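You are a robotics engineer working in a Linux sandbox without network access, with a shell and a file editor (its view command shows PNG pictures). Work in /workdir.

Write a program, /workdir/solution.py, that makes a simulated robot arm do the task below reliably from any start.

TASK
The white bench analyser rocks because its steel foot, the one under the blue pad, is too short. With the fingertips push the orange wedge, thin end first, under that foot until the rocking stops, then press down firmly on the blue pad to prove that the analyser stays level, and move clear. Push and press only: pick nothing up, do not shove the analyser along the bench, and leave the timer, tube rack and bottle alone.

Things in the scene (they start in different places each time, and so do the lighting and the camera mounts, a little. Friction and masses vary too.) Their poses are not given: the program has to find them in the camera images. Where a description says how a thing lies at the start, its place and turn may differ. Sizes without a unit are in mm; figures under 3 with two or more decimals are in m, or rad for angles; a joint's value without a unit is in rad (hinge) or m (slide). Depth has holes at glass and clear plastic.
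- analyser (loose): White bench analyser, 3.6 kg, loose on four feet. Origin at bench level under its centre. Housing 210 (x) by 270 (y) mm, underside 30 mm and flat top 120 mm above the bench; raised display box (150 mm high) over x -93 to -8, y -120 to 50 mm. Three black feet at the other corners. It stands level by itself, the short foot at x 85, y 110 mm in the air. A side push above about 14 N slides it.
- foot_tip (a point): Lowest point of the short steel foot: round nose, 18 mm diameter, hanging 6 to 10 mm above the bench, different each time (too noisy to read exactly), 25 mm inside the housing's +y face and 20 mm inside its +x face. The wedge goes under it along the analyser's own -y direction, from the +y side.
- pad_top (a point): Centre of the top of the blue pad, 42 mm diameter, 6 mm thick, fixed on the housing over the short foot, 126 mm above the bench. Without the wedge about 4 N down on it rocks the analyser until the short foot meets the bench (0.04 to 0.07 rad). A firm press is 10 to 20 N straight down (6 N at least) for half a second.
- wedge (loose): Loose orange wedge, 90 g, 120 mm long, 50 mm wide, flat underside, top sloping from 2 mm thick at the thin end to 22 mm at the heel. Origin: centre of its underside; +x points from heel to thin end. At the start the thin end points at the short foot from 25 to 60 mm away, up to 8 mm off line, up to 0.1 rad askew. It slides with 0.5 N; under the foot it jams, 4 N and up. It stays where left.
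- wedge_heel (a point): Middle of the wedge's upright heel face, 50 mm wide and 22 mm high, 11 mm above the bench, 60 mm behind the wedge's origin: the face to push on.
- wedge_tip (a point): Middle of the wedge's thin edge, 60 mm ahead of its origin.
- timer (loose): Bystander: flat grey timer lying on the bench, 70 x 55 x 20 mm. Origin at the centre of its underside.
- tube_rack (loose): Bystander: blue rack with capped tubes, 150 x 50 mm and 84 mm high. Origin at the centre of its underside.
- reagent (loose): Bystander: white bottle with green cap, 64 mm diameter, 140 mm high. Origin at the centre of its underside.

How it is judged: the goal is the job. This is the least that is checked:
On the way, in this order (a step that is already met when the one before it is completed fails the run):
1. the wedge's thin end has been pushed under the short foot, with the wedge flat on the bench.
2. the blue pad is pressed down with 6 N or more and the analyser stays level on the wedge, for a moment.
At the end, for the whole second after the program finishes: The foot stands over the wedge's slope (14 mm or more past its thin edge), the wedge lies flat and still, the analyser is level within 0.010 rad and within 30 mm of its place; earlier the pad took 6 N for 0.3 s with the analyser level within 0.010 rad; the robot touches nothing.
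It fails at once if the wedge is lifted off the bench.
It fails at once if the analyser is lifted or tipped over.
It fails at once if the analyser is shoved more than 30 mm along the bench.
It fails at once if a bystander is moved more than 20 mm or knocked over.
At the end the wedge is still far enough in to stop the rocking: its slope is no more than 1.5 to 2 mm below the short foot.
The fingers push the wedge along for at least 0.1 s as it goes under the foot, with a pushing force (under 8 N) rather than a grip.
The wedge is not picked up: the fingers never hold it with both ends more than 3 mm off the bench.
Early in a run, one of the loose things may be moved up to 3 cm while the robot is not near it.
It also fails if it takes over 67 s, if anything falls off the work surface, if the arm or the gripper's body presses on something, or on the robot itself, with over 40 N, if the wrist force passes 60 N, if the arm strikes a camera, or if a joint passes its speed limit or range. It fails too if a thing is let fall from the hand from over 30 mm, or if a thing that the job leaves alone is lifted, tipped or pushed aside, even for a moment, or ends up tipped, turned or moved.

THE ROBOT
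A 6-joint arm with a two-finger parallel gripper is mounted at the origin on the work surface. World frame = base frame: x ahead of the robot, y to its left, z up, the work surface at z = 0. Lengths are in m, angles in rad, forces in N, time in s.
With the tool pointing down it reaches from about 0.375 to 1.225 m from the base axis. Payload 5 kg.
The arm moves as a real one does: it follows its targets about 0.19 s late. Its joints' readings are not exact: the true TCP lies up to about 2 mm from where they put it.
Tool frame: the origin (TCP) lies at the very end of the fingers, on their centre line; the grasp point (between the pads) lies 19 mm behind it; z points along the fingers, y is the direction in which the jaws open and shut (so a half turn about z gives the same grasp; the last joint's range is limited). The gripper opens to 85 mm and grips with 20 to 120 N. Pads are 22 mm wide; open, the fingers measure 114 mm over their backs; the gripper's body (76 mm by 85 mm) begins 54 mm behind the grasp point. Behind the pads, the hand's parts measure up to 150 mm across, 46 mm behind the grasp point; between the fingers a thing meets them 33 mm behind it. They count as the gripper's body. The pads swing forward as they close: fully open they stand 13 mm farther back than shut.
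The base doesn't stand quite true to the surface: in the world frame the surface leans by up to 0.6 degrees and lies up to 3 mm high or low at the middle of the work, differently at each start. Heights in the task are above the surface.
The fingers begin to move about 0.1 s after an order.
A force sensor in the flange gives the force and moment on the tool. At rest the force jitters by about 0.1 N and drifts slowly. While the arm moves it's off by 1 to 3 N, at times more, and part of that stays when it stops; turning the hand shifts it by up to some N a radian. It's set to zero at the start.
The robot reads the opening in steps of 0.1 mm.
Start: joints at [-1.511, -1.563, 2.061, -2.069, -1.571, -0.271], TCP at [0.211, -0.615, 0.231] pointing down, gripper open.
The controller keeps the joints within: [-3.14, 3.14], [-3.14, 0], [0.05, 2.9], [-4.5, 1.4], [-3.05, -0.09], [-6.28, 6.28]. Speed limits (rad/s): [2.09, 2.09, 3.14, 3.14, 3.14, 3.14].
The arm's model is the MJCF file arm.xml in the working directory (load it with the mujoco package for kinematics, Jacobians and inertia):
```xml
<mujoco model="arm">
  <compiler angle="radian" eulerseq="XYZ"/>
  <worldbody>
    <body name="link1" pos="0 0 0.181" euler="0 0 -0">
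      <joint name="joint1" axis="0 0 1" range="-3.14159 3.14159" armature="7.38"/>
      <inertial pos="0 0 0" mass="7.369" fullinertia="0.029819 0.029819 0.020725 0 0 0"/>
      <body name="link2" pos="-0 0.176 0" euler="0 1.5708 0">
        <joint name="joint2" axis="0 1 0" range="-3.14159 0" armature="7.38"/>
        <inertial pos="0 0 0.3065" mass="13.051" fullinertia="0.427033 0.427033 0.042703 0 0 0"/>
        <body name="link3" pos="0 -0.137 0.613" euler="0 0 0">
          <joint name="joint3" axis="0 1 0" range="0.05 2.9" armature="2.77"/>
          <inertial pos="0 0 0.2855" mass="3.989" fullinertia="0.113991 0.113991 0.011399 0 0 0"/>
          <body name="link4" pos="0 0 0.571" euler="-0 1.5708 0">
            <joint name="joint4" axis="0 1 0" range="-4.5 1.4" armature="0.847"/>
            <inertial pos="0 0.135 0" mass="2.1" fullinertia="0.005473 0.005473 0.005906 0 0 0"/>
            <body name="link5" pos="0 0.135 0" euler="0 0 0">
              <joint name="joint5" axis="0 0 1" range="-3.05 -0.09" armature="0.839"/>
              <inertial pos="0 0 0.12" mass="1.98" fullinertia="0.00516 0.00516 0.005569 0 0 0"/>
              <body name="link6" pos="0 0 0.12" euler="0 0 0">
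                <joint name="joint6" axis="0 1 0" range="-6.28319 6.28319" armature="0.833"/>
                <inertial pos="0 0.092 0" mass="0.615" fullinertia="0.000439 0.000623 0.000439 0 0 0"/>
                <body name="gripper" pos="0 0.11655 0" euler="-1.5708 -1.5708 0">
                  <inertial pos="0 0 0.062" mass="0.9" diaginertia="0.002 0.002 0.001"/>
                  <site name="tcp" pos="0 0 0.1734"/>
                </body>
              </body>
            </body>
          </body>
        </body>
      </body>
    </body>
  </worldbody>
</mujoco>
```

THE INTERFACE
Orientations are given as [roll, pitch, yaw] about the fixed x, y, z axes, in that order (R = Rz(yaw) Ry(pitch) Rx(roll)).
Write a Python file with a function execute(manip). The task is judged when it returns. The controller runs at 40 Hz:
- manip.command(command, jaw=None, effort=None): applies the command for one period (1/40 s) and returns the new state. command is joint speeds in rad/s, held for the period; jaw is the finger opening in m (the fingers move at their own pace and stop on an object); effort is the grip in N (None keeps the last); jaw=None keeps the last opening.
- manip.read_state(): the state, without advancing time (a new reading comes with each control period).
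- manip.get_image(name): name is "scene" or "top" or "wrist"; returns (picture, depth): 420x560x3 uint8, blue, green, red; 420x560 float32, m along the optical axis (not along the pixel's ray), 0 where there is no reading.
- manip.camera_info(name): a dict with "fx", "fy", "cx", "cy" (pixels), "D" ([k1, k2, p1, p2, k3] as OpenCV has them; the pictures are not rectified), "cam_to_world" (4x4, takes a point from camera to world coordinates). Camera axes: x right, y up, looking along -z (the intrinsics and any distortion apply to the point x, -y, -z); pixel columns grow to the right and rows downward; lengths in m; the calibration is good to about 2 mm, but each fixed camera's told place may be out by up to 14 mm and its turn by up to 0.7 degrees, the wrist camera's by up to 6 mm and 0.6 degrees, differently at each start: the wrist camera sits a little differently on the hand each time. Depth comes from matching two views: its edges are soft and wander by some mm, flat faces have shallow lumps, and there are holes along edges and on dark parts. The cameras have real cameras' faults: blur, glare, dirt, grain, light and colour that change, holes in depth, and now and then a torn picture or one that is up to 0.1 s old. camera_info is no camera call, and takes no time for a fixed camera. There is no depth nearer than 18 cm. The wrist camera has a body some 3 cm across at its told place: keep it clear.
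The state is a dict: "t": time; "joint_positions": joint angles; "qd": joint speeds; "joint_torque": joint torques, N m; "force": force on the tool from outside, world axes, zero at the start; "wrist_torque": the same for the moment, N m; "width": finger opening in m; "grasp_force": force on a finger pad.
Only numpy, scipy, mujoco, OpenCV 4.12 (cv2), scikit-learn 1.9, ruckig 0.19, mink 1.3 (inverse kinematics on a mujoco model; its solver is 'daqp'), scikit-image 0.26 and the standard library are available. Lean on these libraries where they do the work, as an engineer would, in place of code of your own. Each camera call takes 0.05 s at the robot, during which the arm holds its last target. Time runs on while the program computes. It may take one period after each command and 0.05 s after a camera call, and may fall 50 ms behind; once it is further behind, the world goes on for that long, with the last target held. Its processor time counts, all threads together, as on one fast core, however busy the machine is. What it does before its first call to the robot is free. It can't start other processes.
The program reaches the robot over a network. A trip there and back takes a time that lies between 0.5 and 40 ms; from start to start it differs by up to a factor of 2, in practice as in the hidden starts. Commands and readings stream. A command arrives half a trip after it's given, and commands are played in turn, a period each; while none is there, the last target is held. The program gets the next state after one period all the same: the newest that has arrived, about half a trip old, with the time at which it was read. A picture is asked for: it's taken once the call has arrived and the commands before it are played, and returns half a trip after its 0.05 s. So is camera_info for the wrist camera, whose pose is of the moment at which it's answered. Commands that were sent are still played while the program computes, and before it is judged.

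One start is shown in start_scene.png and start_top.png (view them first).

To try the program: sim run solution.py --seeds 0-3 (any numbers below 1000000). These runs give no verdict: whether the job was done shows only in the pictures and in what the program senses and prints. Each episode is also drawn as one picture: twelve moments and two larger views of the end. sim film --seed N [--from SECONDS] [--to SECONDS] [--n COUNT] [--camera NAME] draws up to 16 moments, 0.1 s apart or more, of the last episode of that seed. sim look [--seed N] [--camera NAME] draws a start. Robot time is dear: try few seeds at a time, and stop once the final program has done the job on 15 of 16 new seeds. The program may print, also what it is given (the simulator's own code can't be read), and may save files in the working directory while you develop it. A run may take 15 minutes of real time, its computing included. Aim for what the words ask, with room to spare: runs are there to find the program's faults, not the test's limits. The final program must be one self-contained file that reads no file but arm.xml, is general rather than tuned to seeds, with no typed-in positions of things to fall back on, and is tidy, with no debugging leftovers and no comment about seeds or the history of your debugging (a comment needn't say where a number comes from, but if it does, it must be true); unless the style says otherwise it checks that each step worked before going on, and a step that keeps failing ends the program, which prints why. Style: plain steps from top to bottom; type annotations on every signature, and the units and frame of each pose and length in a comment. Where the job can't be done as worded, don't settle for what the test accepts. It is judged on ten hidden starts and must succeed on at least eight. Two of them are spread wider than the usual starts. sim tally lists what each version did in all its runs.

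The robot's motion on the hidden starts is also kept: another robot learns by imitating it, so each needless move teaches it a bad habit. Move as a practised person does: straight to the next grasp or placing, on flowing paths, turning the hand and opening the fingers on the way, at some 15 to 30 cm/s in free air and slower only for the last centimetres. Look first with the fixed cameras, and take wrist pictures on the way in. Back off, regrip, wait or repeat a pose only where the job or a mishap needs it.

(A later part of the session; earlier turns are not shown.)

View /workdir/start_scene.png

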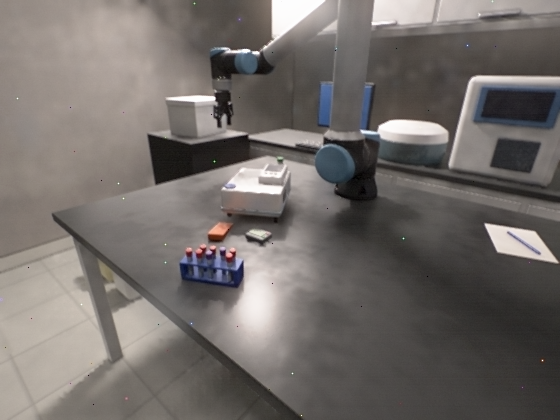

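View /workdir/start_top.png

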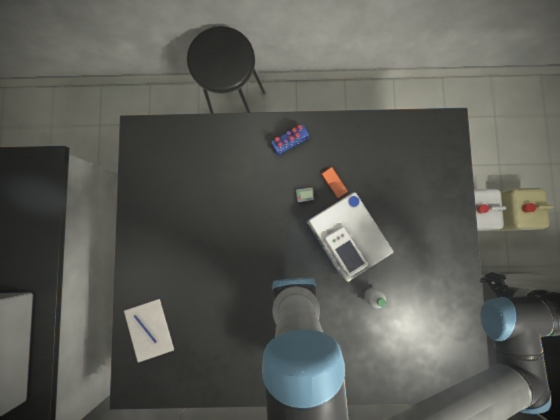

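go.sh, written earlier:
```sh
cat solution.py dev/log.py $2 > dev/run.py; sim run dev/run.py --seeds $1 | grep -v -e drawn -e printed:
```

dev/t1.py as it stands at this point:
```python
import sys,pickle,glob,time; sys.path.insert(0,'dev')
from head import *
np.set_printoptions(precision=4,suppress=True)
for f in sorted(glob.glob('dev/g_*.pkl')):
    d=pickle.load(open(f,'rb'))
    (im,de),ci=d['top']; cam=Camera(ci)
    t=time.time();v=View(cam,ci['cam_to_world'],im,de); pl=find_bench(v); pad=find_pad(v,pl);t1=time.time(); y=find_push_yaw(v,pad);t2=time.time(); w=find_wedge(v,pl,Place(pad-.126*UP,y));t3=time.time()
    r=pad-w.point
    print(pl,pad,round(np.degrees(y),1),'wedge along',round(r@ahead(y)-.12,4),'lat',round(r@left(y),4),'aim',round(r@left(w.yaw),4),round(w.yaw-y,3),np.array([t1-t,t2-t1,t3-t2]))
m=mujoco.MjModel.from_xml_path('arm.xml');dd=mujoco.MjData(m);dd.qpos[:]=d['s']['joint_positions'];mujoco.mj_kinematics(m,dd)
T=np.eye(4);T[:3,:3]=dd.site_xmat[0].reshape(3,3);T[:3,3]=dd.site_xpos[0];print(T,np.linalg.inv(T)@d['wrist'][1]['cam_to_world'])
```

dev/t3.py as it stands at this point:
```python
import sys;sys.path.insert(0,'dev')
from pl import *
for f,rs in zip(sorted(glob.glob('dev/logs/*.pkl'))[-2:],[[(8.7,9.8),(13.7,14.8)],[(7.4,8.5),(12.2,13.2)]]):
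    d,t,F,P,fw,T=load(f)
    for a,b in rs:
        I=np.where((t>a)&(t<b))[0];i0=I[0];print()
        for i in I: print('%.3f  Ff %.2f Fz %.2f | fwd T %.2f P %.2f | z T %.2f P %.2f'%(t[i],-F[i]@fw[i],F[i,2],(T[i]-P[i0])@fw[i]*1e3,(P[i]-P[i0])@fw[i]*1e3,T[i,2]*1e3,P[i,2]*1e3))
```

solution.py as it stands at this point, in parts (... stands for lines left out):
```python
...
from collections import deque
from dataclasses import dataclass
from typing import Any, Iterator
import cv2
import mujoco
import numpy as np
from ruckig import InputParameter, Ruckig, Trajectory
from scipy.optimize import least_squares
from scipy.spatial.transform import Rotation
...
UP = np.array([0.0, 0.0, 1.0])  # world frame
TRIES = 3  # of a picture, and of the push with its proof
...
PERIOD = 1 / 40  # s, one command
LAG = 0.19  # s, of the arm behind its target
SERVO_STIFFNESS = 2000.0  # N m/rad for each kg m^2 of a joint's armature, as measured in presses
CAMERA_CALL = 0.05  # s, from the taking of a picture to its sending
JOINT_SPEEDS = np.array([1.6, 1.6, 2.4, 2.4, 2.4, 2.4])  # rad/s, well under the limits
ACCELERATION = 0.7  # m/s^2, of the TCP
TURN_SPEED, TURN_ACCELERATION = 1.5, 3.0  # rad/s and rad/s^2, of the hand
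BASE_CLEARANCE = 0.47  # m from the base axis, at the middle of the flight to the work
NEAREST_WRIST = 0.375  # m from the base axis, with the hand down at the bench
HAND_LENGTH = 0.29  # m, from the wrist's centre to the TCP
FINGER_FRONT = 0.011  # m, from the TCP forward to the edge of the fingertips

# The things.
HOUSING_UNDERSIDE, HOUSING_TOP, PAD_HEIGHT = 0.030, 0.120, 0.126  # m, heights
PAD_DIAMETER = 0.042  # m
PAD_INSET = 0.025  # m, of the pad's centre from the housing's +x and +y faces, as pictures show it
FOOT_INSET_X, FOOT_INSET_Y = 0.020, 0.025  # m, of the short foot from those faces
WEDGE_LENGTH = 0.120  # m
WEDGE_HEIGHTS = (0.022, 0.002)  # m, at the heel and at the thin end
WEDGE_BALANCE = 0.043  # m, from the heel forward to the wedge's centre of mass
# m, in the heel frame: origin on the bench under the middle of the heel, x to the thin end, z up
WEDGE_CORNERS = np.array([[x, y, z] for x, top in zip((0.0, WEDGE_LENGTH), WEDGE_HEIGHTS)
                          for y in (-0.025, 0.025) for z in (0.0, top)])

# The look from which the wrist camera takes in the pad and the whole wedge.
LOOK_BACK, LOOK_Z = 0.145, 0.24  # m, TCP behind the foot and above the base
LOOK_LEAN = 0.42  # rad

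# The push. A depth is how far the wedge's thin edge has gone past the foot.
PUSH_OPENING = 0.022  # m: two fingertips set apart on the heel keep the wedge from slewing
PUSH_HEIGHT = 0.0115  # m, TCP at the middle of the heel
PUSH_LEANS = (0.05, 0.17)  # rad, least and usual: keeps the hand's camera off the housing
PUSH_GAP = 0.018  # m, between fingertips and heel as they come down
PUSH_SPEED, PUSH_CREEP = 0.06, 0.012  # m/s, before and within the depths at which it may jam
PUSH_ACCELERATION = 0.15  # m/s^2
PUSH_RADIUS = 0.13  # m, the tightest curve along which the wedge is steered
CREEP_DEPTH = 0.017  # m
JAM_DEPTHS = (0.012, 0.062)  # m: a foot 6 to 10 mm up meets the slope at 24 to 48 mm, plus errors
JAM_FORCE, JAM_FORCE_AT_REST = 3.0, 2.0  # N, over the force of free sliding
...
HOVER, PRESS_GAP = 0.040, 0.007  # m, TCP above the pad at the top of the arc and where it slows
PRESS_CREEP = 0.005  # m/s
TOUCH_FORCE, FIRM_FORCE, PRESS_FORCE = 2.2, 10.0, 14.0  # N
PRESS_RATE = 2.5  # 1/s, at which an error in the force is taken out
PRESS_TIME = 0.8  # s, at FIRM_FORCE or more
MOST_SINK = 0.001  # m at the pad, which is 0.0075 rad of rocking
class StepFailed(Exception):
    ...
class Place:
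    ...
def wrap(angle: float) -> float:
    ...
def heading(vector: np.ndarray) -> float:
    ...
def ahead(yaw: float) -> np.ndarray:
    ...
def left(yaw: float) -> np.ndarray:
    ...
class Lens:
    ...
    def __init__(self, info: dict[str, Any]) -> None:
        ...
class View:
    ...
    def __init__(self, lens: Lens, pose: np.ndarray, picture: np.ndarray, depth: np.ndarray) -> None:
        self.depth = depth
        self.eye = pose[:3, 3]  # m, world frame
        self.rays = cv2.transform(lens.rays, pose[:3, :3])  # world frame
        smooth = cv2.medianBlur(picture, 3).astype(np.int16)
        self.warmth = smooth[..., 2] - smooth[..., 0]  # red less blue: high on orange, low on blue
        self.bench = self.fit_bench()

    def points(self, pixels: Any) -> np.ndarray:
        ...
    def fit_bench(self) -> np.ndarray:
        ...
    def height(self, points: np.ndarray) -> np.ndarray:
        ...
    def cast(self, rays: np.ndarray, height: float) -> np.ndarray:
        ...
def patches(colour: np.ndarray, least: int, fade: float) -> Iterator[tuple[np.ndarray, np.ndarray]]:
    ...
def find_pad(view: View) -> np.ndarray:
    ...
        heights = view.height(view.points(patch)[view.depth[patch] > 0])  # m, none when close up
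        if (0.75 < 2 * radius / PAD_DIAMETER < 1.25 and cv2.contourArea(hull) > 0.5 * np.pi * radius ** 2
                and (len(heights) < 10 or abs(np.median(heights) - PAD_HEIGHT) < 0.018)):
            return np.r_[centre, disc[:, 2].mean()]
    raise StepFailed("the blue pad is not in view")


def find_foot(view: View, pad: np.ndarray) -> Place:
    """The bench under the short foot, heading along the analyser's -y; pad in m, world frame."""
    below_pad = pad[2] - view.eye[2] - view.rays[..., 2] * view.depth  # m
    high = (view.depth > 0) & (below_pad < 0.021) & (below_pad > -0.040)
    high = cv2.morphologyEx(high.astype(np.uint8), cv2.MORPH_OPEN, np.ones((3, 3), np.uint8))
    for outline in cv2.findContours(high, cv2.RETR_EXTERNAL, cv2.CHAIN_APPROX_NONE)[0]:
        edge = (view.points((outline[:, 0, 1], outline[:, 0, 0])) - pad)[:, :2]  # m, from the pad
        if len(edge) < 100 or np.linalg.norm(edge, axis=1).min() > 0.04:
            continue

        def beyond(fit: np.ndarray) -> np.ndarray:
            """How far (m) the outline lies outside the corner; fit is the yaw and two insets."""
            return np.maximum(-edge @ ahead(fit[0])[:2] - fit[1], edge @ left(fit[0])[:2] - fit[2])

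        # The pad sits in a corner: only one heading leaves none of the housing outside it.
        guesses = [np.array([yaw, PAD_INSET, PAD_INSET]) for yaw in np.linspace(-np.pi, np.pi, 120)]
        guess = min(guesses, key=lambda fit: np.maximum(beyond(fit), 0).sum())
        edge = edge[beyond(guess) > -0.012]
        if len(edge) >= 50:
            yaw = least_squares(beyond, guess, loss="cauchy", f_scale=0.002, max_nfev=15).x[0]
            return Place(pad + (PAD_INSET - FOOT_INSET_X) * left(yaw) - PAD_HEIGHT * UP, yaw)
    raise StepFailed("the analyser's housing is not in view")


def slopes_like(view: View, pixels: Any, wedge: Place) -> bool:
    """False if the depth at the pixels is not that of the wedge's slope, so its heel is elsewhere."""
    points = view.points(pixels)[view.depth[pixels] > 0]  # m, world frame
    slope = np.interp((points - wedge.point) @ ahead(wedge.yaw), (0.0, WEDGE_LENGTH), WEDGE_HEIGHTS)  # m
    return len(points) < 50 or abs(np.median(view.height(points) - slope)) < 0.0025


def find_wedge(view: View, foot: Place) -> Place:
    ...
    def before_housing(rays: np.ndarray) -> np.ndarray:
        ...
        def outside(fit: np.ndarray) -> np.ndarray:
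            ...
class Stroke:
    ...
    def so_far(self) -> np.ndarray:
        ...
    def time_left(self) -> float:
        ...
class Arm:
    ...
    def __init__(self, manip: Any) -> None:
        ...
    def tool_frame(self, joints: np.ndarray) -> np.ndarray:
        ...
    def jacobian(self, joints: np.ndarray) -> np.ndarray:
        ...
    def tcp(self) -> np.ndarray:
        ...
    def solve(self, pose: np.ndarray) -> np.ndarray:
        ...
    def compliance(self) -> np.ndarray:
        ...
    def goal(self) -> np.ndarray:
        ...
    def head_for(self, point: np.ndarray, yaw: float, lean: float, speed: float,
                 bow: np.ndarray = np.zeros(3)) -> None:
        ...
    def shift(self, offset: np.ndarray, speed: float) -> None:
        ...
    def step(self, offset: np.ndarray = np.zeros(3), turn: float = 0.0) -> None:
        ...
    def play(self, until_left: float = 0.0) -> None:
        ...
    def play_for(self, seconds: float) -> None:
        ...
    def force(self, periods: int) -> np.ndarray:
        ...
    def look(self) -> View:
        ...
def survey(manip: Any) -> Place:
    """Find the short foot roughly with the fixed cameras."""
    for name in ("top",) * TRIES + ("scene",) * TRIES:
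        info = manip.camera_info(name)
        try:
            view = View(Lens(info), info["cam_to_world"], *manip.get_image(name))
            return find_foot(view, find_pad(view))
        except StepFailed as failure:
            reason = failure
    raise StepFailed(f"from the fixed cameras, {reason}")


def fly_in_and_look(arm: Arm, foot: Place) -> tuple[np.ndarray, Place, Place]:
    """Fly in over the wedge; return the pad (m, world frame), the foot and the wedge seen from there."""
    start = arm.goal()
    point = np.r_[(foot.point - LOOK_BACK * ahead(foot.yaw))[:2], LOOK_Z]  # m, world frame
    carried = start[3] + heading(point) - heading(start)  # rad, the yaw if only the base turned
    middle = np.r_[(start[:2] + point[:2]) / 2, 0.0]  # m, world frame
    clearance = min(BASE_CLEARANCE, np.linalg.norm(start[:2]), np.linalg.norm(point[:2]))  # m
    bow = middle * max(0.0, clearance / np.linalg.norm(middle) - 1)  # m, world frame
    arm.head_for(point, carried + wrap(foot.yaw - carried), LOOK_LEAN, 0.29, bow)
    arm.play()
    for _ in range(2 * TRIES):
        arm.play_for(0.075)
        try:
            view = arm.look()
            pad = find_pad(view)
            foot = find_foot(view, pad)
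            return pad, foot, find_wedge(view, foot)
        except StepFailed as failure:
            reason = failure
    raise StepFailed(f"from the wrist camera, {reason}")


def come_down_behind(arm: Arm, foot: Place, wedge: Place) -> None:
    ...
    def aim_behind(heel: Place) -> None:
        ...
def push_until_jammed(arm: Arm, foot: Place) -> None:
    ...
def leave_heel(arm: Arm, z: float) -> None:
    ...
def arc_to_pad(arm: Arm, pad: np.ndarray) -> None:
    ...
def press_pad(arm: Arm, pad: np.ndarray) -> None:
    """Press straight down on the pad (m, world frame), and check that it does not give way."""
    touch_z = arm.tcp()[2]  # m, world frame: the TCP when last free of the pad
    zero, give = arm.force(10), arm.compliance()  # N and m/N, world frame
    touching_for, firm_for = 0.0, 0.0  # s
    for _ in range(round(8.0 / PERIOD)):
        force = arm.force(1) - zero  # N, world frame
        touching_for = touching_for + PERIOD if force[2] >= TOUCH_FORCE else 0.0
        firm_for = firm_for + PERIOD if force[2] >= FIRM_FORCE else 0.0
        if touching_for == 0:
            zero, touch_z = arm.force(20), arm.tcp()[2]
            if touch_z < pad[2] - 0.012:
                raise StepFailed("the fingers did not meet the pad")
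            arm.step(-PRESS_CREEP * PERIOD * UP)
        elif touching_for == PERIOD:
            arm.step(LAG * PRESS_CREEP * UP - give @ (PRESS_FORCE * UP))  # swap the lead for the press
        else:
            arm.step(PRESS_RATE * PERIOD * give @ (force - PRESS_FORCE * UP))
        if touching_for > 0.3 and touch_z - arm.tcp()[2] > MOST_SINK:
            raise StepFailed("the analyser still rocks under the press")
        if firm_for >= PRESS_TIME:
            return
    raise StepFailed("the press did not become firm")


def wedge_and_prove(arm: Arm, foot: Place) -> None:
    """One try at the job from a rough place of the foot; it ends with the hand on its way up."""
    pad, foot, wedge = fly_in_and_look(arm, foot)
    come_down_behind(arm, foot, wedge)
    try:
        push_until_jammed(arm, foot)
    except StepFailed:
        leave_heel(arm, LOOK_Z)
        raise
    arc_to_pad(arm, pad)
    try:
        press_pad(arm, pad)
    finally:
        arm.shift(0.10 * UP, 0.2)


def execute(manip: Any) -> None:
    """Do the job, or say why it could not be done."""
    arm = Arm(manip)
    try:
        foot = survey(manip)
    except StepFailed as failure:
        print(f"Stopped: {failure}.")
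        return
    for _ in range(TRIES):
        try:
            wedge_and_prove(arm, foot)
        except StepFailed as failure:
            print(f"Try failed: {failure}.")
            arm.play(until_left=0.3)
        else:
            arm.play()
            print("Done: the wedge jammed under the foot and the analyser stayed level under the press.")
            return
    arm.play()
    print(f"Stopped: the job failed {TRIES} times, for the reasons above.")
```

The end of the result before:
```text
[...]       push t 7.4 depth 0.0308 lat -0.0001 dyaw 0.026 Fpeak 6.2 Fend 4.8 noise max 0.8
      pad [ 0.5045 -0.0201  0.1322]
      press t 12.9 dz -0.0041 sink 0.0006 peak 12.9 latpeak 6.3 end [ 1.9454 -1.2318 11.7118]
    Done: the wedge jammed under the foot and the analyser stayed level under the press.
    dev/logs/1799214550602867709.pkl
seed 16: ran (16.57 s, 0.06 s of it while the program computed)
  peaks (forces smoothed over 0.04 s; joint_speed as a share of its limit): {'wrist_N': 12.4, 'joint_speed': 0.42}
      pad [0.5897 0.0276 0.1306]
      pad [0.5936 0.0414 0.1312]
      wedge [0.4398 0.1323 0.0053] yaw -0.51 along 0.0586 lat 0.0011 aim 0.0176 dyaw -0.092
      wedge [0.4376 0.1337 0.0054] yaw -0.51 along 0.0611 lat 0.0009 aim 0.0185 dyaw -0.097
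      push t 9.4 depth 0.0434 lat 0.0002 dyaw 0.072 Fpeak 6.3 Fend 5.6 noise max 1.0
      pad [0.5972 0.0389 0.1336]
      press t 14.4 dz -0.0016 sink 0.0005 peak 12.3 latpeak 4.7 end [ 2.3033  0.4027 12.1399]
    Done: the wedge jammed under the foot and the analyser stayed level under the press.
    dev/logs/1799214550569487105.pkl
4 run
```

```bash
cd /workdir; python3 - <<'E'
s=open('solution.py').read()
def R(a,b):
    global s
    assert s.count(a)==1,a
    s=s.replace(a,b)
R('''            return pad, foot, find_wedge(view, foot)
        except StepFailed as failure:
            reason = failure
''','''            wedge = find_wedge(view, foot)
        except StepFailed as failure:
            reason = failure
        else:
            # The camera's told place is about as unsure in z as the bench is of lying at z = 0.
            drop = 0.4 * foot.point[2] * UP  # m, world frame
            return pad - drop, Place(foot.point - drop, foot.yaw), Place(wedge.point - drop, wedge.yaw)
''')
open('solution.py','w').write(s)
E
cat > dev/nudge.py <<'E'

_wp=wedge_and_prove
def wedge_and_prove(arm,foot):
    if not _S.get('n'):
        _S['n']=1
        pad,f,w=fly_in_and_look(arm,foot); y=arm.goal()[3]; arm.jaw=0.0
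        side=1 if foot.yaw>0 else -1
        p=w.point+0.047*ahead(w.yaw)+side*0.045*left(w.yaw)+0.008*UP
        arm.head_for(p+0.05*UP,y,0.1,.2);arm.play(.2);arm.head_for(p,y,0.1,.1);arm.play();arm.play_for(.2)
        arm.shift(-side*0.042*left(w.yaw),.05);arm.play();arm.play_for(.2);arm.shift(side*.008*left(w.yaw),.05);arm.play()
        arm.shift(.15*UP,.25);arm.play(.2);arm.jaw=.085;print('  nudged',side)
    _wp(arm,foot)
E
cat > dev/short.py <<'E'

_pu2=push_until_jammed
def push_until_jammed(arm,foot):
    global JAM_DEPTHS
    if not _S.get('n'):
        _S['n']=1; keep=JAM_DEPTHS; JAM_DEPTHS=(0,0.020)
        try: _pu2(arm,foot)
        except StepFailed: pass
        JAM_DEPTHS=keep
    else: _pu2(arm,foot)
E
sh dev/go.sh 13,20,14 dev/nudge.py; sh dev/go.sh 16 dev/short.py; ls -t pics | head -4;python3 dev/pl.py 4
```

View /workdir/dev/w.png

```text
seed 13: ran (20.29 s, 0.05 s of it while the program computed)
  peaks (forces smoothed over 0.04 s; joint_speed as a share of its limit): {'wrist_N': 14.58, 'joint_speed': 0.33}
      pad [0.4667 0.1366 0.1313]
      pad [0.4601 0.1251 0.132 ]
      wedge [ 0.448  -0.0433  0.005 ] yaw 1.55 along 0.0487 lat -0.0033 aim -0.0186 dyaw 0.091
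      nudged 1
      pad [0.4603 0.1247 0.1325]
      wedge [ 0.4921 -0.0343  0.0054] yaw 1.55 along 0.0383 lat 0.0404 aim -0.0101 dyaw 0.312
      wedge [ 0.4917 -0.0342  0.0048] yaw 1.55 along 0.0381 lat 0.0400 aim -0.0102 dyaw 0.310
      push t 12.9 depth 0.0275 lat -0.0004 dyaw 0.211 Fpeak 4.9 Fend 4.2 noise max 0.7
      pad [0.4591 0.1295 0.1314]
      press t 18.1 dz -0.0022 sink 0.0005 peak 14.0 latpeak 7.4 end [ 2.0594 -0.7996 12.352 ]
    Done: the wedge jammed under the foot and the analyser stayed level under the press.
    dev/logs/1799214582771599808.pkl
seed 20: ran (20.62 s)
  peaks (forces smoothed over 0.04 s; joint_speed as a share of its limit): {'wrist_N': 12.53, 'joint_speed': 0.38}
      pad [ 0.5956 -0.0552  0.1427]
      pad [ 0.5974 -0.0444  0.129 ]
      wedge [0.5698 0.1058 0.003 ] yaw -1.39 along 0.0327 lat 0.0058 aim -0.0003 dyaw 0.040
      nudged -1
      pad [ 0.5974 -0.045   0.1298]
      wedge [0.6141 0.1085 0.0039] yaw -1.39 along 0.0282 lat -0.0385 aim -0.0089 dyaw -0.196
      wedge [0.6136 0.1071 0.0031] yaw -1.39 along 0.0269 lat -0.0378 aim -0.0087 dyaw -0.194
      push t 13.7 depth 0.0341 lat -0.0006 dyaw -0.294 Fpeak 5.8 Fend 5.0 noise max 1.1
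      pad [ 0.598  -0.0484  0.131 ]
      press t 18.4 dz 0.0004 sink 0.0005 peak 12.2 latpeak 4.0 end [ 2.1706  0.1796 12.0518]
    Done: the wedge jammed under the foot and the analyser stayed level under the press.
    dev/logs/1799214582369940780.pkl
seed 14: ran (21.29 s, 0.05 s of it while the program computed)
  peaks (forces smoothed over 0.04 s; joint_speed as a share of its limit): {'wrist_N': 13.79, 'joint_speed': 0.41}
      pad [0.4315 0.0362 0.1311]
      pad [0.4375 0.021  0.1272]
      wedge [ 0.5154 -0.1371  0.0016] yaw 2.07 along 0.0561 lat -0.0031 aim -0.0015 dyaw -0.009
      nudged 1
      pad [0.4374 0.0213 0.1283]
      wedge [ 0.5498 -0.111   0.0024] yaw 2.07 along 0.0501 lat 0.0397 aim 0.0028 dyaw 0.213
      wedge [ 0.5508 -0.1111  0.0017] yaw 2.07 along 0.0507 lat 0.0405 aim 0.0037 dyaw 0.212
      push t 14.3 depth 0.0407 lat 0.0001 dyaw 0.240 Fpeak 5.5 Fend 5.0 noise max 0.8
      pad [0.437  0.0236 0.1283]
      press t 19.1 dz -0.0010 sink 0.0005 peak 13.3 latpeak 6.4 end [ 2.3579 -1.4188 11.4757]
    Done: the wedge jammed under the foot and the analyser stayed level under the press.
    dev/logs/1799214582371205101.pkl
3 run
seed 16: ran (24.47 s)
  peaks (forces smoothed over 0.04 s; joint_speed as a share of its limit): {'wrist_N': 12.74, 'joint_speed': 0.42}
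      pad [0.5897 0.0269 0.1304]
      pad [0.5936 0.041  0.1311]
      wedge [0.4395 0.1321 0.0053] yaw -0.51 along 0.0589 lat 0.0010 aim 0.0170 dyaw -0.089
      wedge [0.4399 0.132  0.0054] yaw -0.51 along 0.0585 lat 0.0010 aim 0.0179 dyaw -0.095
      push t 7.0 depth 0.0176 lat 0.0006 dyaw 0.059 Fpeak 0.8 Fend -0.2 noise max 1.0
      pad [0.5996 0.0375 0.1335]
      press t 11.2 dz 0.0003 sink 0.0013 peak 6.2 latpeak 4.8 end [1.5967 1.2966 2.2726]
    Try failed: the analyser still rocks under the press.
      pad [0.5931 0.0403 0.1316]
      wedge [0.5011 0.0922 0.0056] yaw -0.51 along -0.0144 lat 0.0048 aim -0.0017 dyaw 0.062
      wedge [0.5006 0.0924 0.0053] yaw -0.51 along -0.0138 lat 0.0049 aim -0.0013 dyaw 0.058
      push t 17.6 depth 0.0433 lat -0.0005 dyaw 0.037 Fpeak 6.6 Fend 5.8 noise max 0.4
      pad [0.5968 0.0389 0.1335]
      press t 22.3 dz 0.0001 sink 0.0005 peak 12.9 latpeak 5.7 end [ 2.0002  0.269  12.572 ]
    Done: the wedge jammed under the foot and the analyser stayed level under the press.
    dev/logs/1799214595551338938.pkl
1 run
film_33_16.png
film_32_20.png
film_32_14.png
film_32_13.png
```

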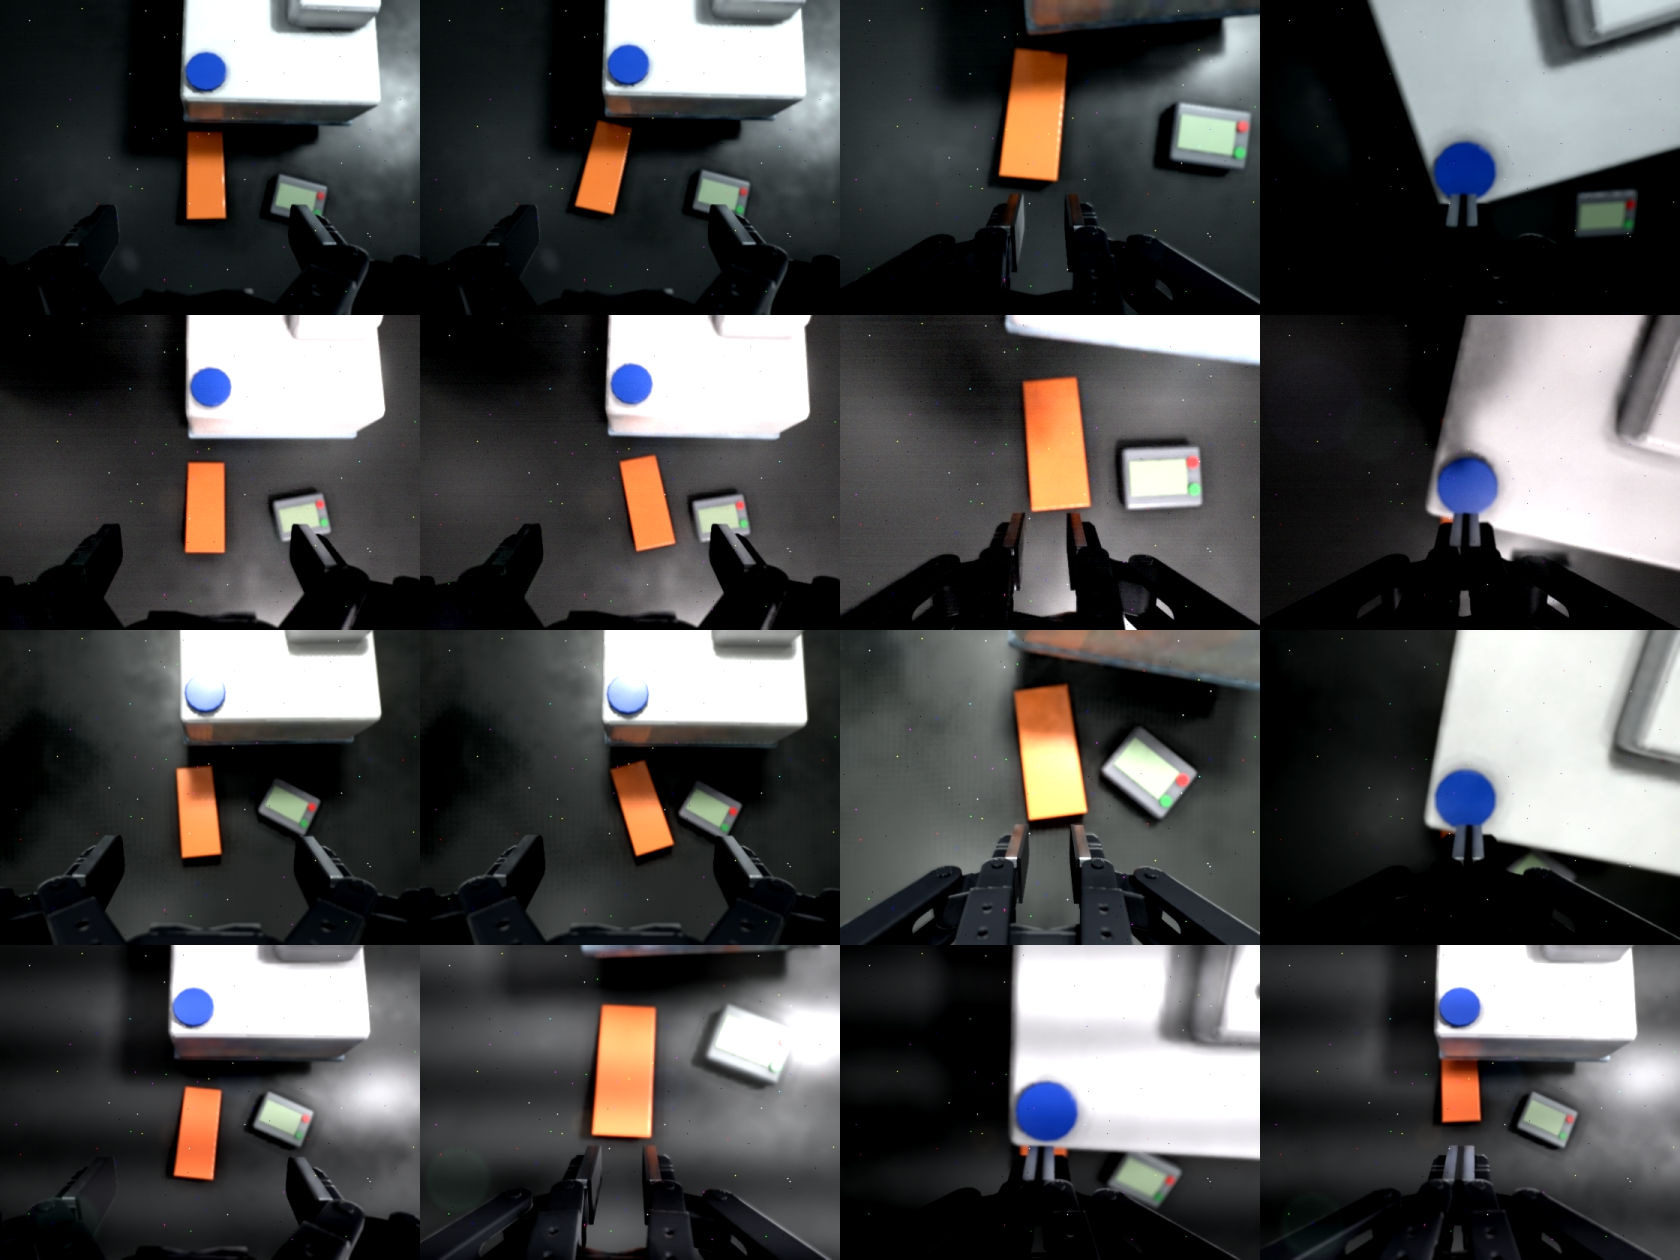

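```bash
cd /workdir; cp solution.py dev/old.py; python3 - <<'E'
s=open('solution.py').read()
def R(a,b):
    global s
    assert s.count(a)==1,a
    s=s.replace(a,b)
a=s.index("def find_foot");b=s.index("def slopes_like")
s=s[:a]+'''def housing_tops(view: View) -> Iterator[np.ndarray]:
    """A mask of each broad region as high as the housing's top or its display, largest first."""
    heights = view.height(view.points(np.s_[:, :]))  # m
    high = (view.depth > 0) & (heights > HOUSING_TOP - 0.015) & (heights < DISPLAY_TOP + 0.015)
    high = cv2.morphologyEx(high.astype(np.uint8), cv2.MORPH_CLOSE, np.ones((3, 3), np.uint8))
    high = cv2.morphologyEx(high, cv2.MORPH_OPEN, np.ones((7, 7), np.uint8))
    _, labels, stats, _ = cv2.connectedComponentsWithStats(high)
    for label in 1 + np.argsort(-stats[1:, cv2.CC_STAT_AREA]):
        if stats[label, cv2.CC_STAT_AREA] >= 500:
            yield labels == label


def find_analyser(view: View) -> Place:
    """The short foot, roughly, from a view of the whole analyser: its display tells its turn."""
    for top in housing_tops(view):
        points = view.points(top & (view.depth > 0))  # m, world frame
        display = points[view.height(points) > (HOUSING_TOP + DISPLAY_TOP) / 2]  # m, world frame
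        centre, size, degrees = cv2.minAreaRect(points[:, :2].astype(np.float32))
        if len(display) < 30 or np.any(np.abs(np.sort(size) - HOUSING_SIZE) > 0.04):
            continue
        centre = np.r_[centre, points[0, 2] - view.height(points[0])]  # m, world frame
        # The display lies ahead of the centre and to its right, the short foot behind and left.
        yaws = np.radians(degrees) + np.arange(4) * np.pi / 2
        yaw = max(yaws, key=lambda y: (display.mean(axis=0) - centre) @ (ahead(y) - left(y)))
        behind, beside = HOUSING_SIZE[1] / 2 - FOOT_INSET_Y, HOUSING_SIZE[0] / 2 - FOOT_INSET_X  # m
        return Place(centre - behind * ahead(yaw) + beside * left(yaw), wrap(yaw))
    raise StepFailed("the analyser is not in view")


def find_foot(view: View, rough: Place) -> Place:
    """The bench under the short foot, heading along the analyser's -y, from the housing's corner."""
    for top in housing_tops(view):
        outline = cv2.findContours(top.astype(np.uint8), cv2.RETR_EXTERNAL, cv2.CHAIN_APPROX_NONE)[0][0][::2, 0]
        edge = view.cast(view.rays[outline[:, 1], outline[:, 0]], HOUSING_TOP) - rough.point  # m

        def beyond(fit: np.ndarray) -> np.ndarray:
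            """How far (m) the outline lies outside a corner given as yaw, back face and left face."""
            return np.maximum(-edge @ ahead(fit[0]) - fit[1], edge @ left(fit[0]) - fit[2])

        guesses = [np.array([yaw, np.max(-edge @ ahead(yaw)), np.max(edge @ left(yaw))])
                   for yaw in rough.yaw + np.linspace(-0.4, 0.4, 41)]
        guess = max(guesses, key=lambda fit: np.sum(beyond(fit) > -0.006))
        edge = edge[beyond(guess) > -0.012]
        yaw, back, side = least_squares(beyond, guess, loss="cauchy", f_scale=0.002, max_nfev=15).x
        point = rough.point - (back - FOOT_INSET_Y) * ahead(yaw) + (side - FOOT_INSET_X) * left(yaw)
        if len(edge) >= 60 and np.linalg.norm(point - rough.point) < 0.09:
            return Place(point - view.height(point) * UP, yaw)
    raise StepFailed("the analyser's corner is not in view")


'''+s[b:]
R("HOUSING_UNDERSIDE, HOUSING_TOP, PAD_HEIGHT = 0.030, 0.120, 0.126  # m, heights","HOUSING_SIZE = (0.210, 0.270)  # m, along the analyser's x and y\nHOUSING_UNDERSIDE, HOUSING_TOP, PAD_HEIGHT, DISPLAY_TOP = 0.030, 0.120, 0.126, 0.150  # m, heights")
open('solution.py','w').write(s)
E
cat > dev/t7.py <<'E'
import sys,pickle,glob,time; sys.path.insert(0,'.');sys.path.insert(0,'dev')
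import old as O
from solution import *
np.set_printoptions(precision=1,suppress=True,linewidth=150)
wl=Lens(pickle.load(open(sorted(glob.glob('dev/g_*.pkl'))[0],'rb'))['wrist'][1])
def df(a,b): r=a.point-b.point; return np.array([r@ahead(b.yaw),r@left(b.yaw),r[2],wrap(a.yaw-b.yaw)])*1e3
for f in sorted(glob.glob('dev/g_*.pkl')):
    d=pickle.load(open(f,'rb'));R=[]
    for n in('top','scene'):
        (im,de),ci=d[n]
        try: R.append(find_analyser(View(Lens(ci),ci['cam_to_world'],im,de)))
        except StepFailed as e: print(n,e)
    if len(R)==2: print('scene-top',df(R[1],R[0]))
for f in sorted(glob.glob('dev/logs/*.pkl')):
    d=pickle.load(open(f,'rb'));tl=Lens(d['pics'][0][3]);R=[];bad=0;o=''
    for (_,_,pose,im,de) in d['views']:
        if pose[2,3]>1:
            v=View(tl,pose,im,de)
            try: x=find_analyser(v);R.append(df(x,O.find_foot(v,O.find_pad(v))))
            except StepFailed: bad+=1
        elif pose[2,3]>.37:
            v=View(wl,pose,im,de);t=time.time();ft=find_foot(v,x);t=time.time()-t;o+=' | %s %.3f'%(df(ft,O.find_foot(v,O.find_pad(v))),t)
    print(bad,np.abs(R).max(0),o)
E
python3 dev/t7.py
```

```text
scene-top [  8.9   1.2 -13.   21.7]
scene the analyser is not in view
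scene-top [  5.5 -24.3  -0.2  28.5]
scene-top [-9.8  9.4  0.8 -9.5]
scene the analyser is not in view
scene-top [ 7.8 -0.7 13.2 26. ]
0 [4.8 0.3 1.5 0.6]  | [ -2.3 -72.6  -0.5 -88.8] 0.007
0 [3.9 2.6 0.2 3.5]  | [-9.1 -0.7 -0.   0.3] 0.006
0 [ 2.2  5.   2.3 33.9]  | [-9.3 -0.2 -0.1  0.3] 0.006
0 [ 7.7  4.   0.5 28.8] 
0 [ 5.2  5.9  3.5 39.2] 
0 [ 6.1  2.2  1.9 10.6] 
0 [ 7.9  2.9  3.4 17. ] 
0 [ 7.4  3.1  0.3 15.7] 
0 [ 7.   4.   2.6 24.5] 
0 [ 8.1  3.3  0.7 18. ] 
0 [ 7.6  5.8  1.7 24.6] 
0 [ 7.   5.2  0.4 21.6] 
0 [ 7.6  5.7  1.2 19.6] 
0 [ 6.5  1.6  3.3 15.3] 
0 [ 6.4  4.1  0.8 12.8] 
0 [4.5 0.1 1.5 5.3]  | [-7.4 -0.6  0.1  1.5] 0.007
0 [3.2 1.2 0.1 5.4]  | [-8.4  0.  -0.   3. ] 0.006
0 [ 2.2  5.   2.3 33.9]  | [-8.8 -0.4 -0.1  1.9] 0.006
0 [6.1 1.5 0.6 5.7]  | [-9.3  0.2  0.  -0.8] 0.006
0 [6.3 0.3 0.7 8.8]  | [-8.7 -0.7 -0.  -0.4] 0.006
0 [ 2.2  5.   2.3 33.9]  | [-8.8 -0.4 -0.1  1.9] 0.006
0 [5.1 1.5 3.3 6.7]  | [-8.4 -0.2  0.1  0.5] 0.006
0 [2.9 2.  3.3 3.7]  | [-9.3 -0.1 -0.  -0.1] 0.006
0 [5.2 0.5 3.2 1.9]  | [-8.9  0.2  0.1 -0.4] 0.007 | [-9.3  0.3  0.   0. ] 0.006
0 [ 6.7  2.   0.1 12.3]  | [-8.5 -0.1  0.   1.2] 0.006 | [-8.6 -0.3  0.  -0.8] 0.006
0 [ 2.4  1.   1.8 10.1]  | [-8.2 -0.3  0.   2. ] 0.006 | [-7.5 -0.4  0.   0.9] 0.007
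0 [7.8 1.  0.6 6.4]  | [-8.8 -0.7 -0.   0.5] 0.006 | [-8.8 -0.  -0.   1.5] 0.007
```

```bash
cd /workdir; cat > dev/t8.py <<'E'
import sys,pickle,glob,time; sys.path.insert(0,'.');sys.path.insert(0,'dev')
from solution import *
wl=Lens(pickle.load(open(sorted(glob.glob('dev/g_*.pkl'))[0],'rb'))['wrist'][1])
fs=sorted(glob.glob('dev/logs/*.pkl'));rows=[]
for f in (fs[0],fs[15],fs[-2]):
    _,_,pose,im,de=pickle.load(open(f,'rb'))['views'][1]
    v=View(wl,pose,im,de);h=v.height(v.points(np.s_[:,:]));H=cv2.applyColorMap(np.clip((h)/.16*255,0,255).astype(np.uint8),2);H[de==0]=0
    rows.append(np.hstack([im,H,np.dstack([next(housing_tops(v))*np.uint8(255)]*3)]))
cv2.imwrite('dev/t.png',np.vstack(rows))
E
python3 dev/t8.py
```

View /workdir/dev/t.png

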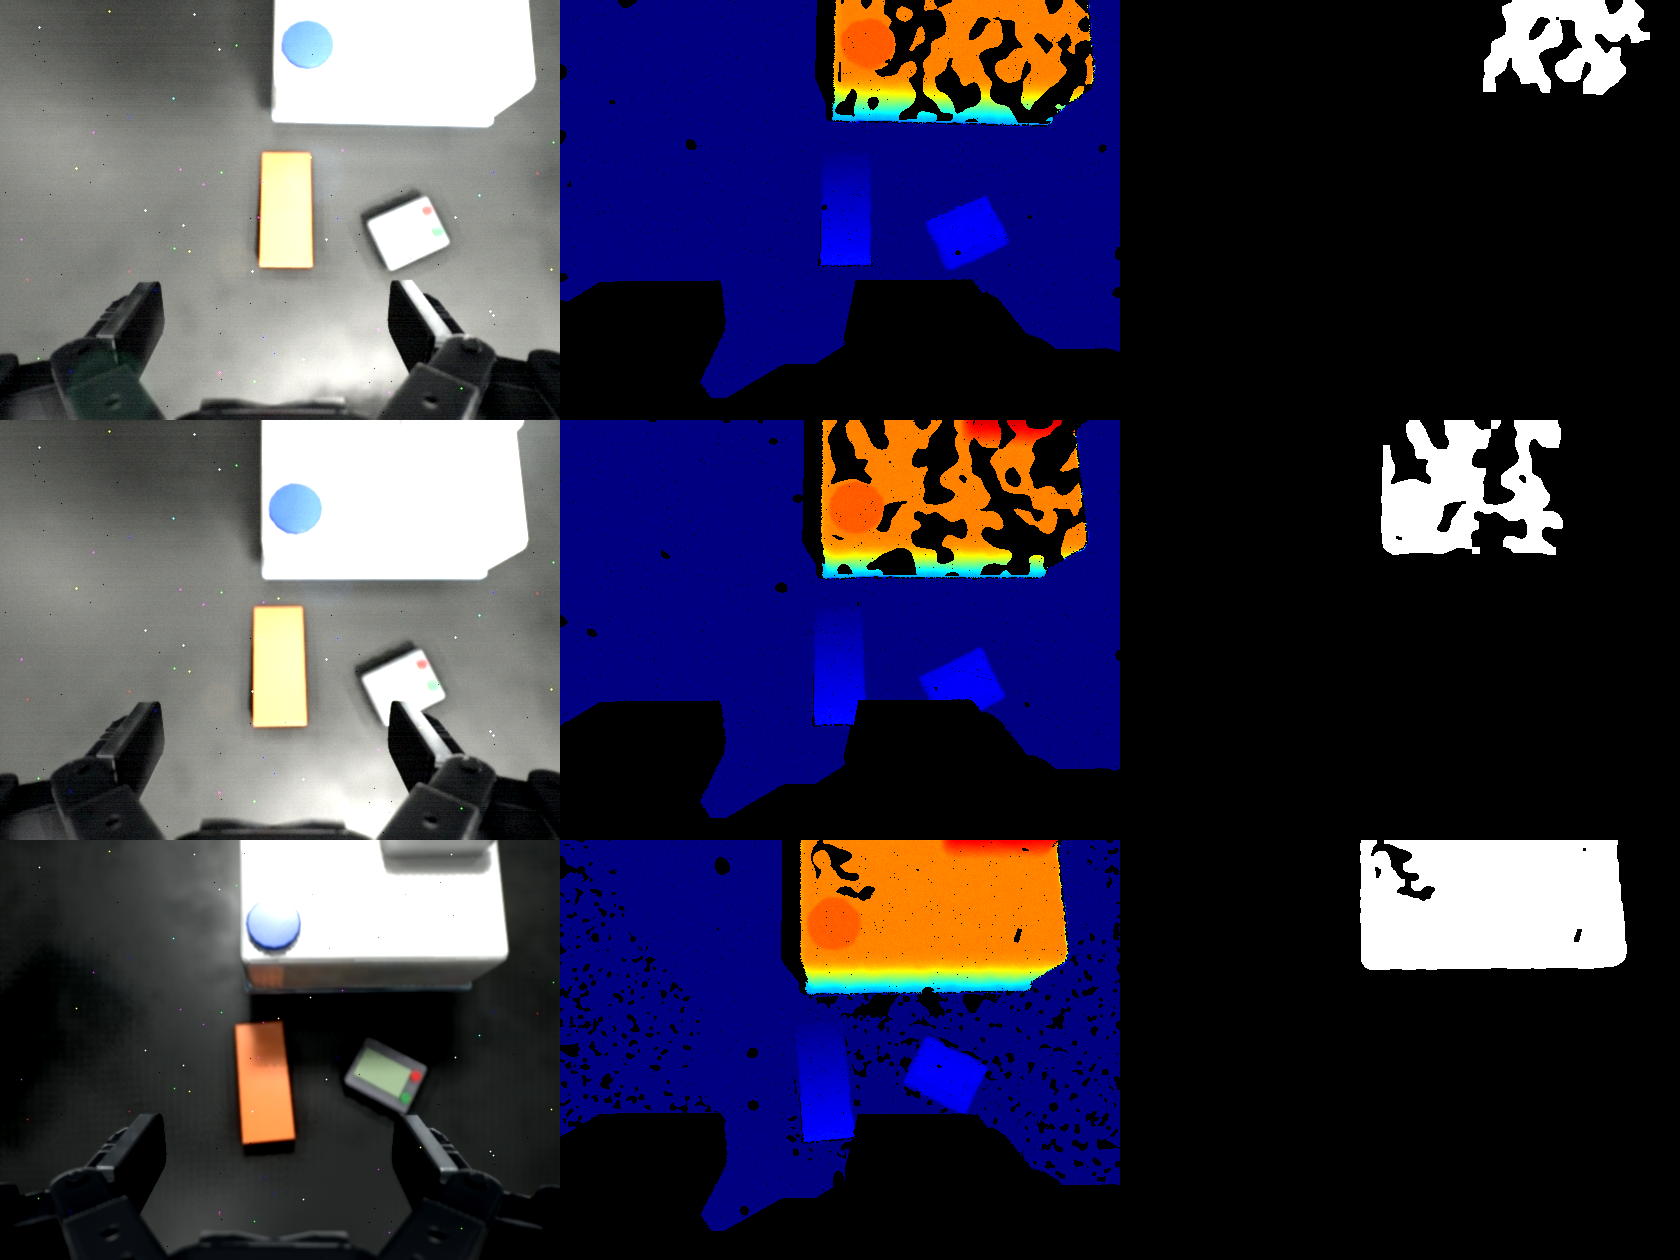

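```bash
cd /workdir; python3 - <<'E'
s=open('solution.py').read()
def R(a,b):
    global s
    assert s.count(a)==1,a
    s=s.replace(a,b)
a=s.index("def housing_tops");b=s.index("def find_analyser")
s=s[:a]+'''def housing_tops(view: View) -> Iterator[np.ndarray]:
    """A mask of each broad region measured as high as the housing or its display, largest first."""
    heights = view.height(view.points(np.s_[:, :]))  # m
    high = (view.depth > 0) & (heights > HOUSING_TOP - 0.015) & (heights < DISPLAY_TOP + 0.015)
    joined = (high | ((view.depth == 0) & view.dazzled)).astype(np.uint8)  # glare holes the depth
    joined = cv2.morphologyEx(joined, cv2.MORPH_CLOSE, np.ones((3, 3), np.uint8))
    joined = cv2.morphologyEx(joined, cv2.MORPH_OPEN, np.ones((7, 7), np.uint8))
    _, labels, stats, _ = cv2.connectedComponentsWithStats(joined)
    for label in 1 + np.argsort(-stats[1:, cv2.CC_STAT_AREA])[:6]:
        top = high & (labels == label)
        if top.sum() >= 500:
            yield top


'''+s[b:]
R("view.points(top & (view.depth > 0))","view.points(top)")
R('''        outline = cv2.findContours(top.astype(np.uint8), cv2.RETR_EXTERNAL, cv2.CHAIN_APPROX_NONE)[0][0][::2, 0]
        edge = view.cast(view.rays[outline[:, 1], outline[:, 0]], HOUSING_TOP) - rough.point  # m
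''','''        outlines = cv2.findContours(top.astype(np.uint8), cv2.RETR_EXTERNAL, cv2.CHAIN_APPROX_NONE)[0]
        columns, rows = np.vstack(outlines)[::2, 0].T
        edge = view.points((rows, columns)) - rough.point  # m, world axes
''')
R("        self.bench = self.fit_bench()","        self.dazzled = smooth[..., 1] > 230\n        self.bench = self.fit_bench()")
R('''            view = View(Lens(info), info["cam_to_world"], *manip.get_image(name))
            return find_foot(view, find_pad(view))
''','''            return find_analyser(View(Lens(info), info["cam_to_world"], *manip.get_image(name)))
''')
R('''def fly_in_and_look(arm: Arm, foot: Place) -> tuple[np.ndarray, Place, Place]:
    """Fly in over the wedge; return the pad (m, world frame), the foot and the wedge seen from there."""''','''def fly_in_and_look(arm: Arm, rough: Place) -> tuple[Place, Place]:
    """Fly in behind the foot's rough place; return the foot and the wedge as seen from there."""''')
R("(foot.point - LOOK_BACK * ahead(foot.yaw))","(rough.point - LOOK_BACK * ahead(rough.yaw))")
R("wrap(foot.yaw - carried)","wrap(rough.yaw - carried)")
R('''            pad = find_pad(view)
            foot = find_foot(view, pad)
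''','''            foot = find_foot(view, rough)
''')
R("return pad - drop, Place","return Place")
R("def wedge_and_prove(arm: Arm, foot: Place)","def wedge_and_prove(arm: Arm, rough: Place)")
R("    pad, foot, wedge = fly_in_and_look(arm, foot)\n","    foot, wedge = fly_in_and_look(arm, rough)\n    pad = foot.point - (PAD_INSET - FOOT_INSET_X) * left(foot.yaw) + PAD_HEIGHT * UP  # m, world frame\n")
R("        foot = survey(manip)","        rough = survey(manip)")
R("wedge_and_prove(arm, foot)\n","wedge_and_prove(arm, rough)\n")
R("takes in the pad and the whole wedge","takes in the housing's corner and the whole wedge")
R("touching_for = touching_for + PERIOD if force[2] >= TOUCH_FORCE else 0.0","least = TOUCH_FORCE / 2 if touching_for else TOUCH_FORCE  # N: rocking takes little force\n        touching_for = touching_for + PERIOD if force[2] >= least else 0.0")
open('solution.py','w').write(s)
E
python3 dev/t7.py
```

```text
scene-top [  9.6   2.9 -13.   11.8]
scene-top [-19.2  15.3 -22.9  -3.2]
scene-top [  5.6 -25.6  -0.2  25.4]
scene-top [-9.8  9.3  0.9 -8.6]
scene the analyser is not in view
scene-top [ 9.8 -0.  13.2 26. ]
0 [4.8 0.3 1.5 0.6]  | [-2.1  0.1  0.1  7.1] 0.007
0 [3.9 2.6 0.2 3.5]  | [-2.7 -0.2  0.  -0.1] 0.006
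0 [ 2.2  5.   2.3 33.9]  | [-3.6  0.  -0.   0.4] 0.006
0 [ 7.7  4.   0.6 28.8] 
0 [ 5.2  5.7  3.5 38.1] 
0 [ 6.1  2.4  1.9 10.6] 
0 [ 7.9  2.9  3.5 17. ] 
0 [ 7.4  3.1  0.3 15.7] 
0 [ 7.   4.   2.7 24.5] 
0 [ 8.1  3.3  0.8 18. ] 
0 [ 6.8  5.8  1.7 24.6] 
0 [ 7.   5.2  0.4 21.6] 
0 [ 7.6  5.7  1.2 19.6] 
0 [ 6.5  1.2  3.4 15.3] 
0 [ 6.4  4.   0.9 12.8] 
0 [4.5 0.1 1.5 5.3]  | [-2.8 -0.6  0.1  4.3] 0.006
0 [3.2 1.2 0.1 5.4]  | [-4.2  0.5  0.   2.5] 0.006
0 [ 2.2  5.   2.3 33.9]  | [-4.  -0.  -0.   1.1] 0.006
0 [6.1 1.5 0.6 5.7]  | [-4.   0.4 -0.   0.1] 0.006
0 [6.3 0.3 0.7 8.8]  | [-3.6 -0.3 -0.  -0.3] 0.005
0 [ 2.2  5.   2.3 33.9]  | [-4.  -0.  -0.   1.1] 0.006
0 [5.1 1.5 3.3 6.7]  | [-3.5  0.2  0.   0.1] 0.006
0 [2.9 2.  3.3 3.7]  | [-4.2  0.1 -0.   0.8] 0.006
0 [5.2 0.5 3.2 1.9]  | [-4.4  0.5  0.1  0.4] 0.006 | [-4.7  0.6  0.   0.5] 0.006
0 [ 6.7  2.   0.1 12.3]  | [-4.   0.3  0.   0.3] 0.006 | [-4.2  0.1  0.   0.1] 0.005
0 [3.2 1.7 1.8 4.4]  | [-3.1  0.1  0.1  0.9] 0.006 | [-2.9  0.1  0.1  0.9] 0.006
0 [7.8 1.  0.6 6.4]  | [-3.7 -0.2 -0.   0.6] 0.005 | [-3.7  0.5 -0.   0.3] 0.006
```

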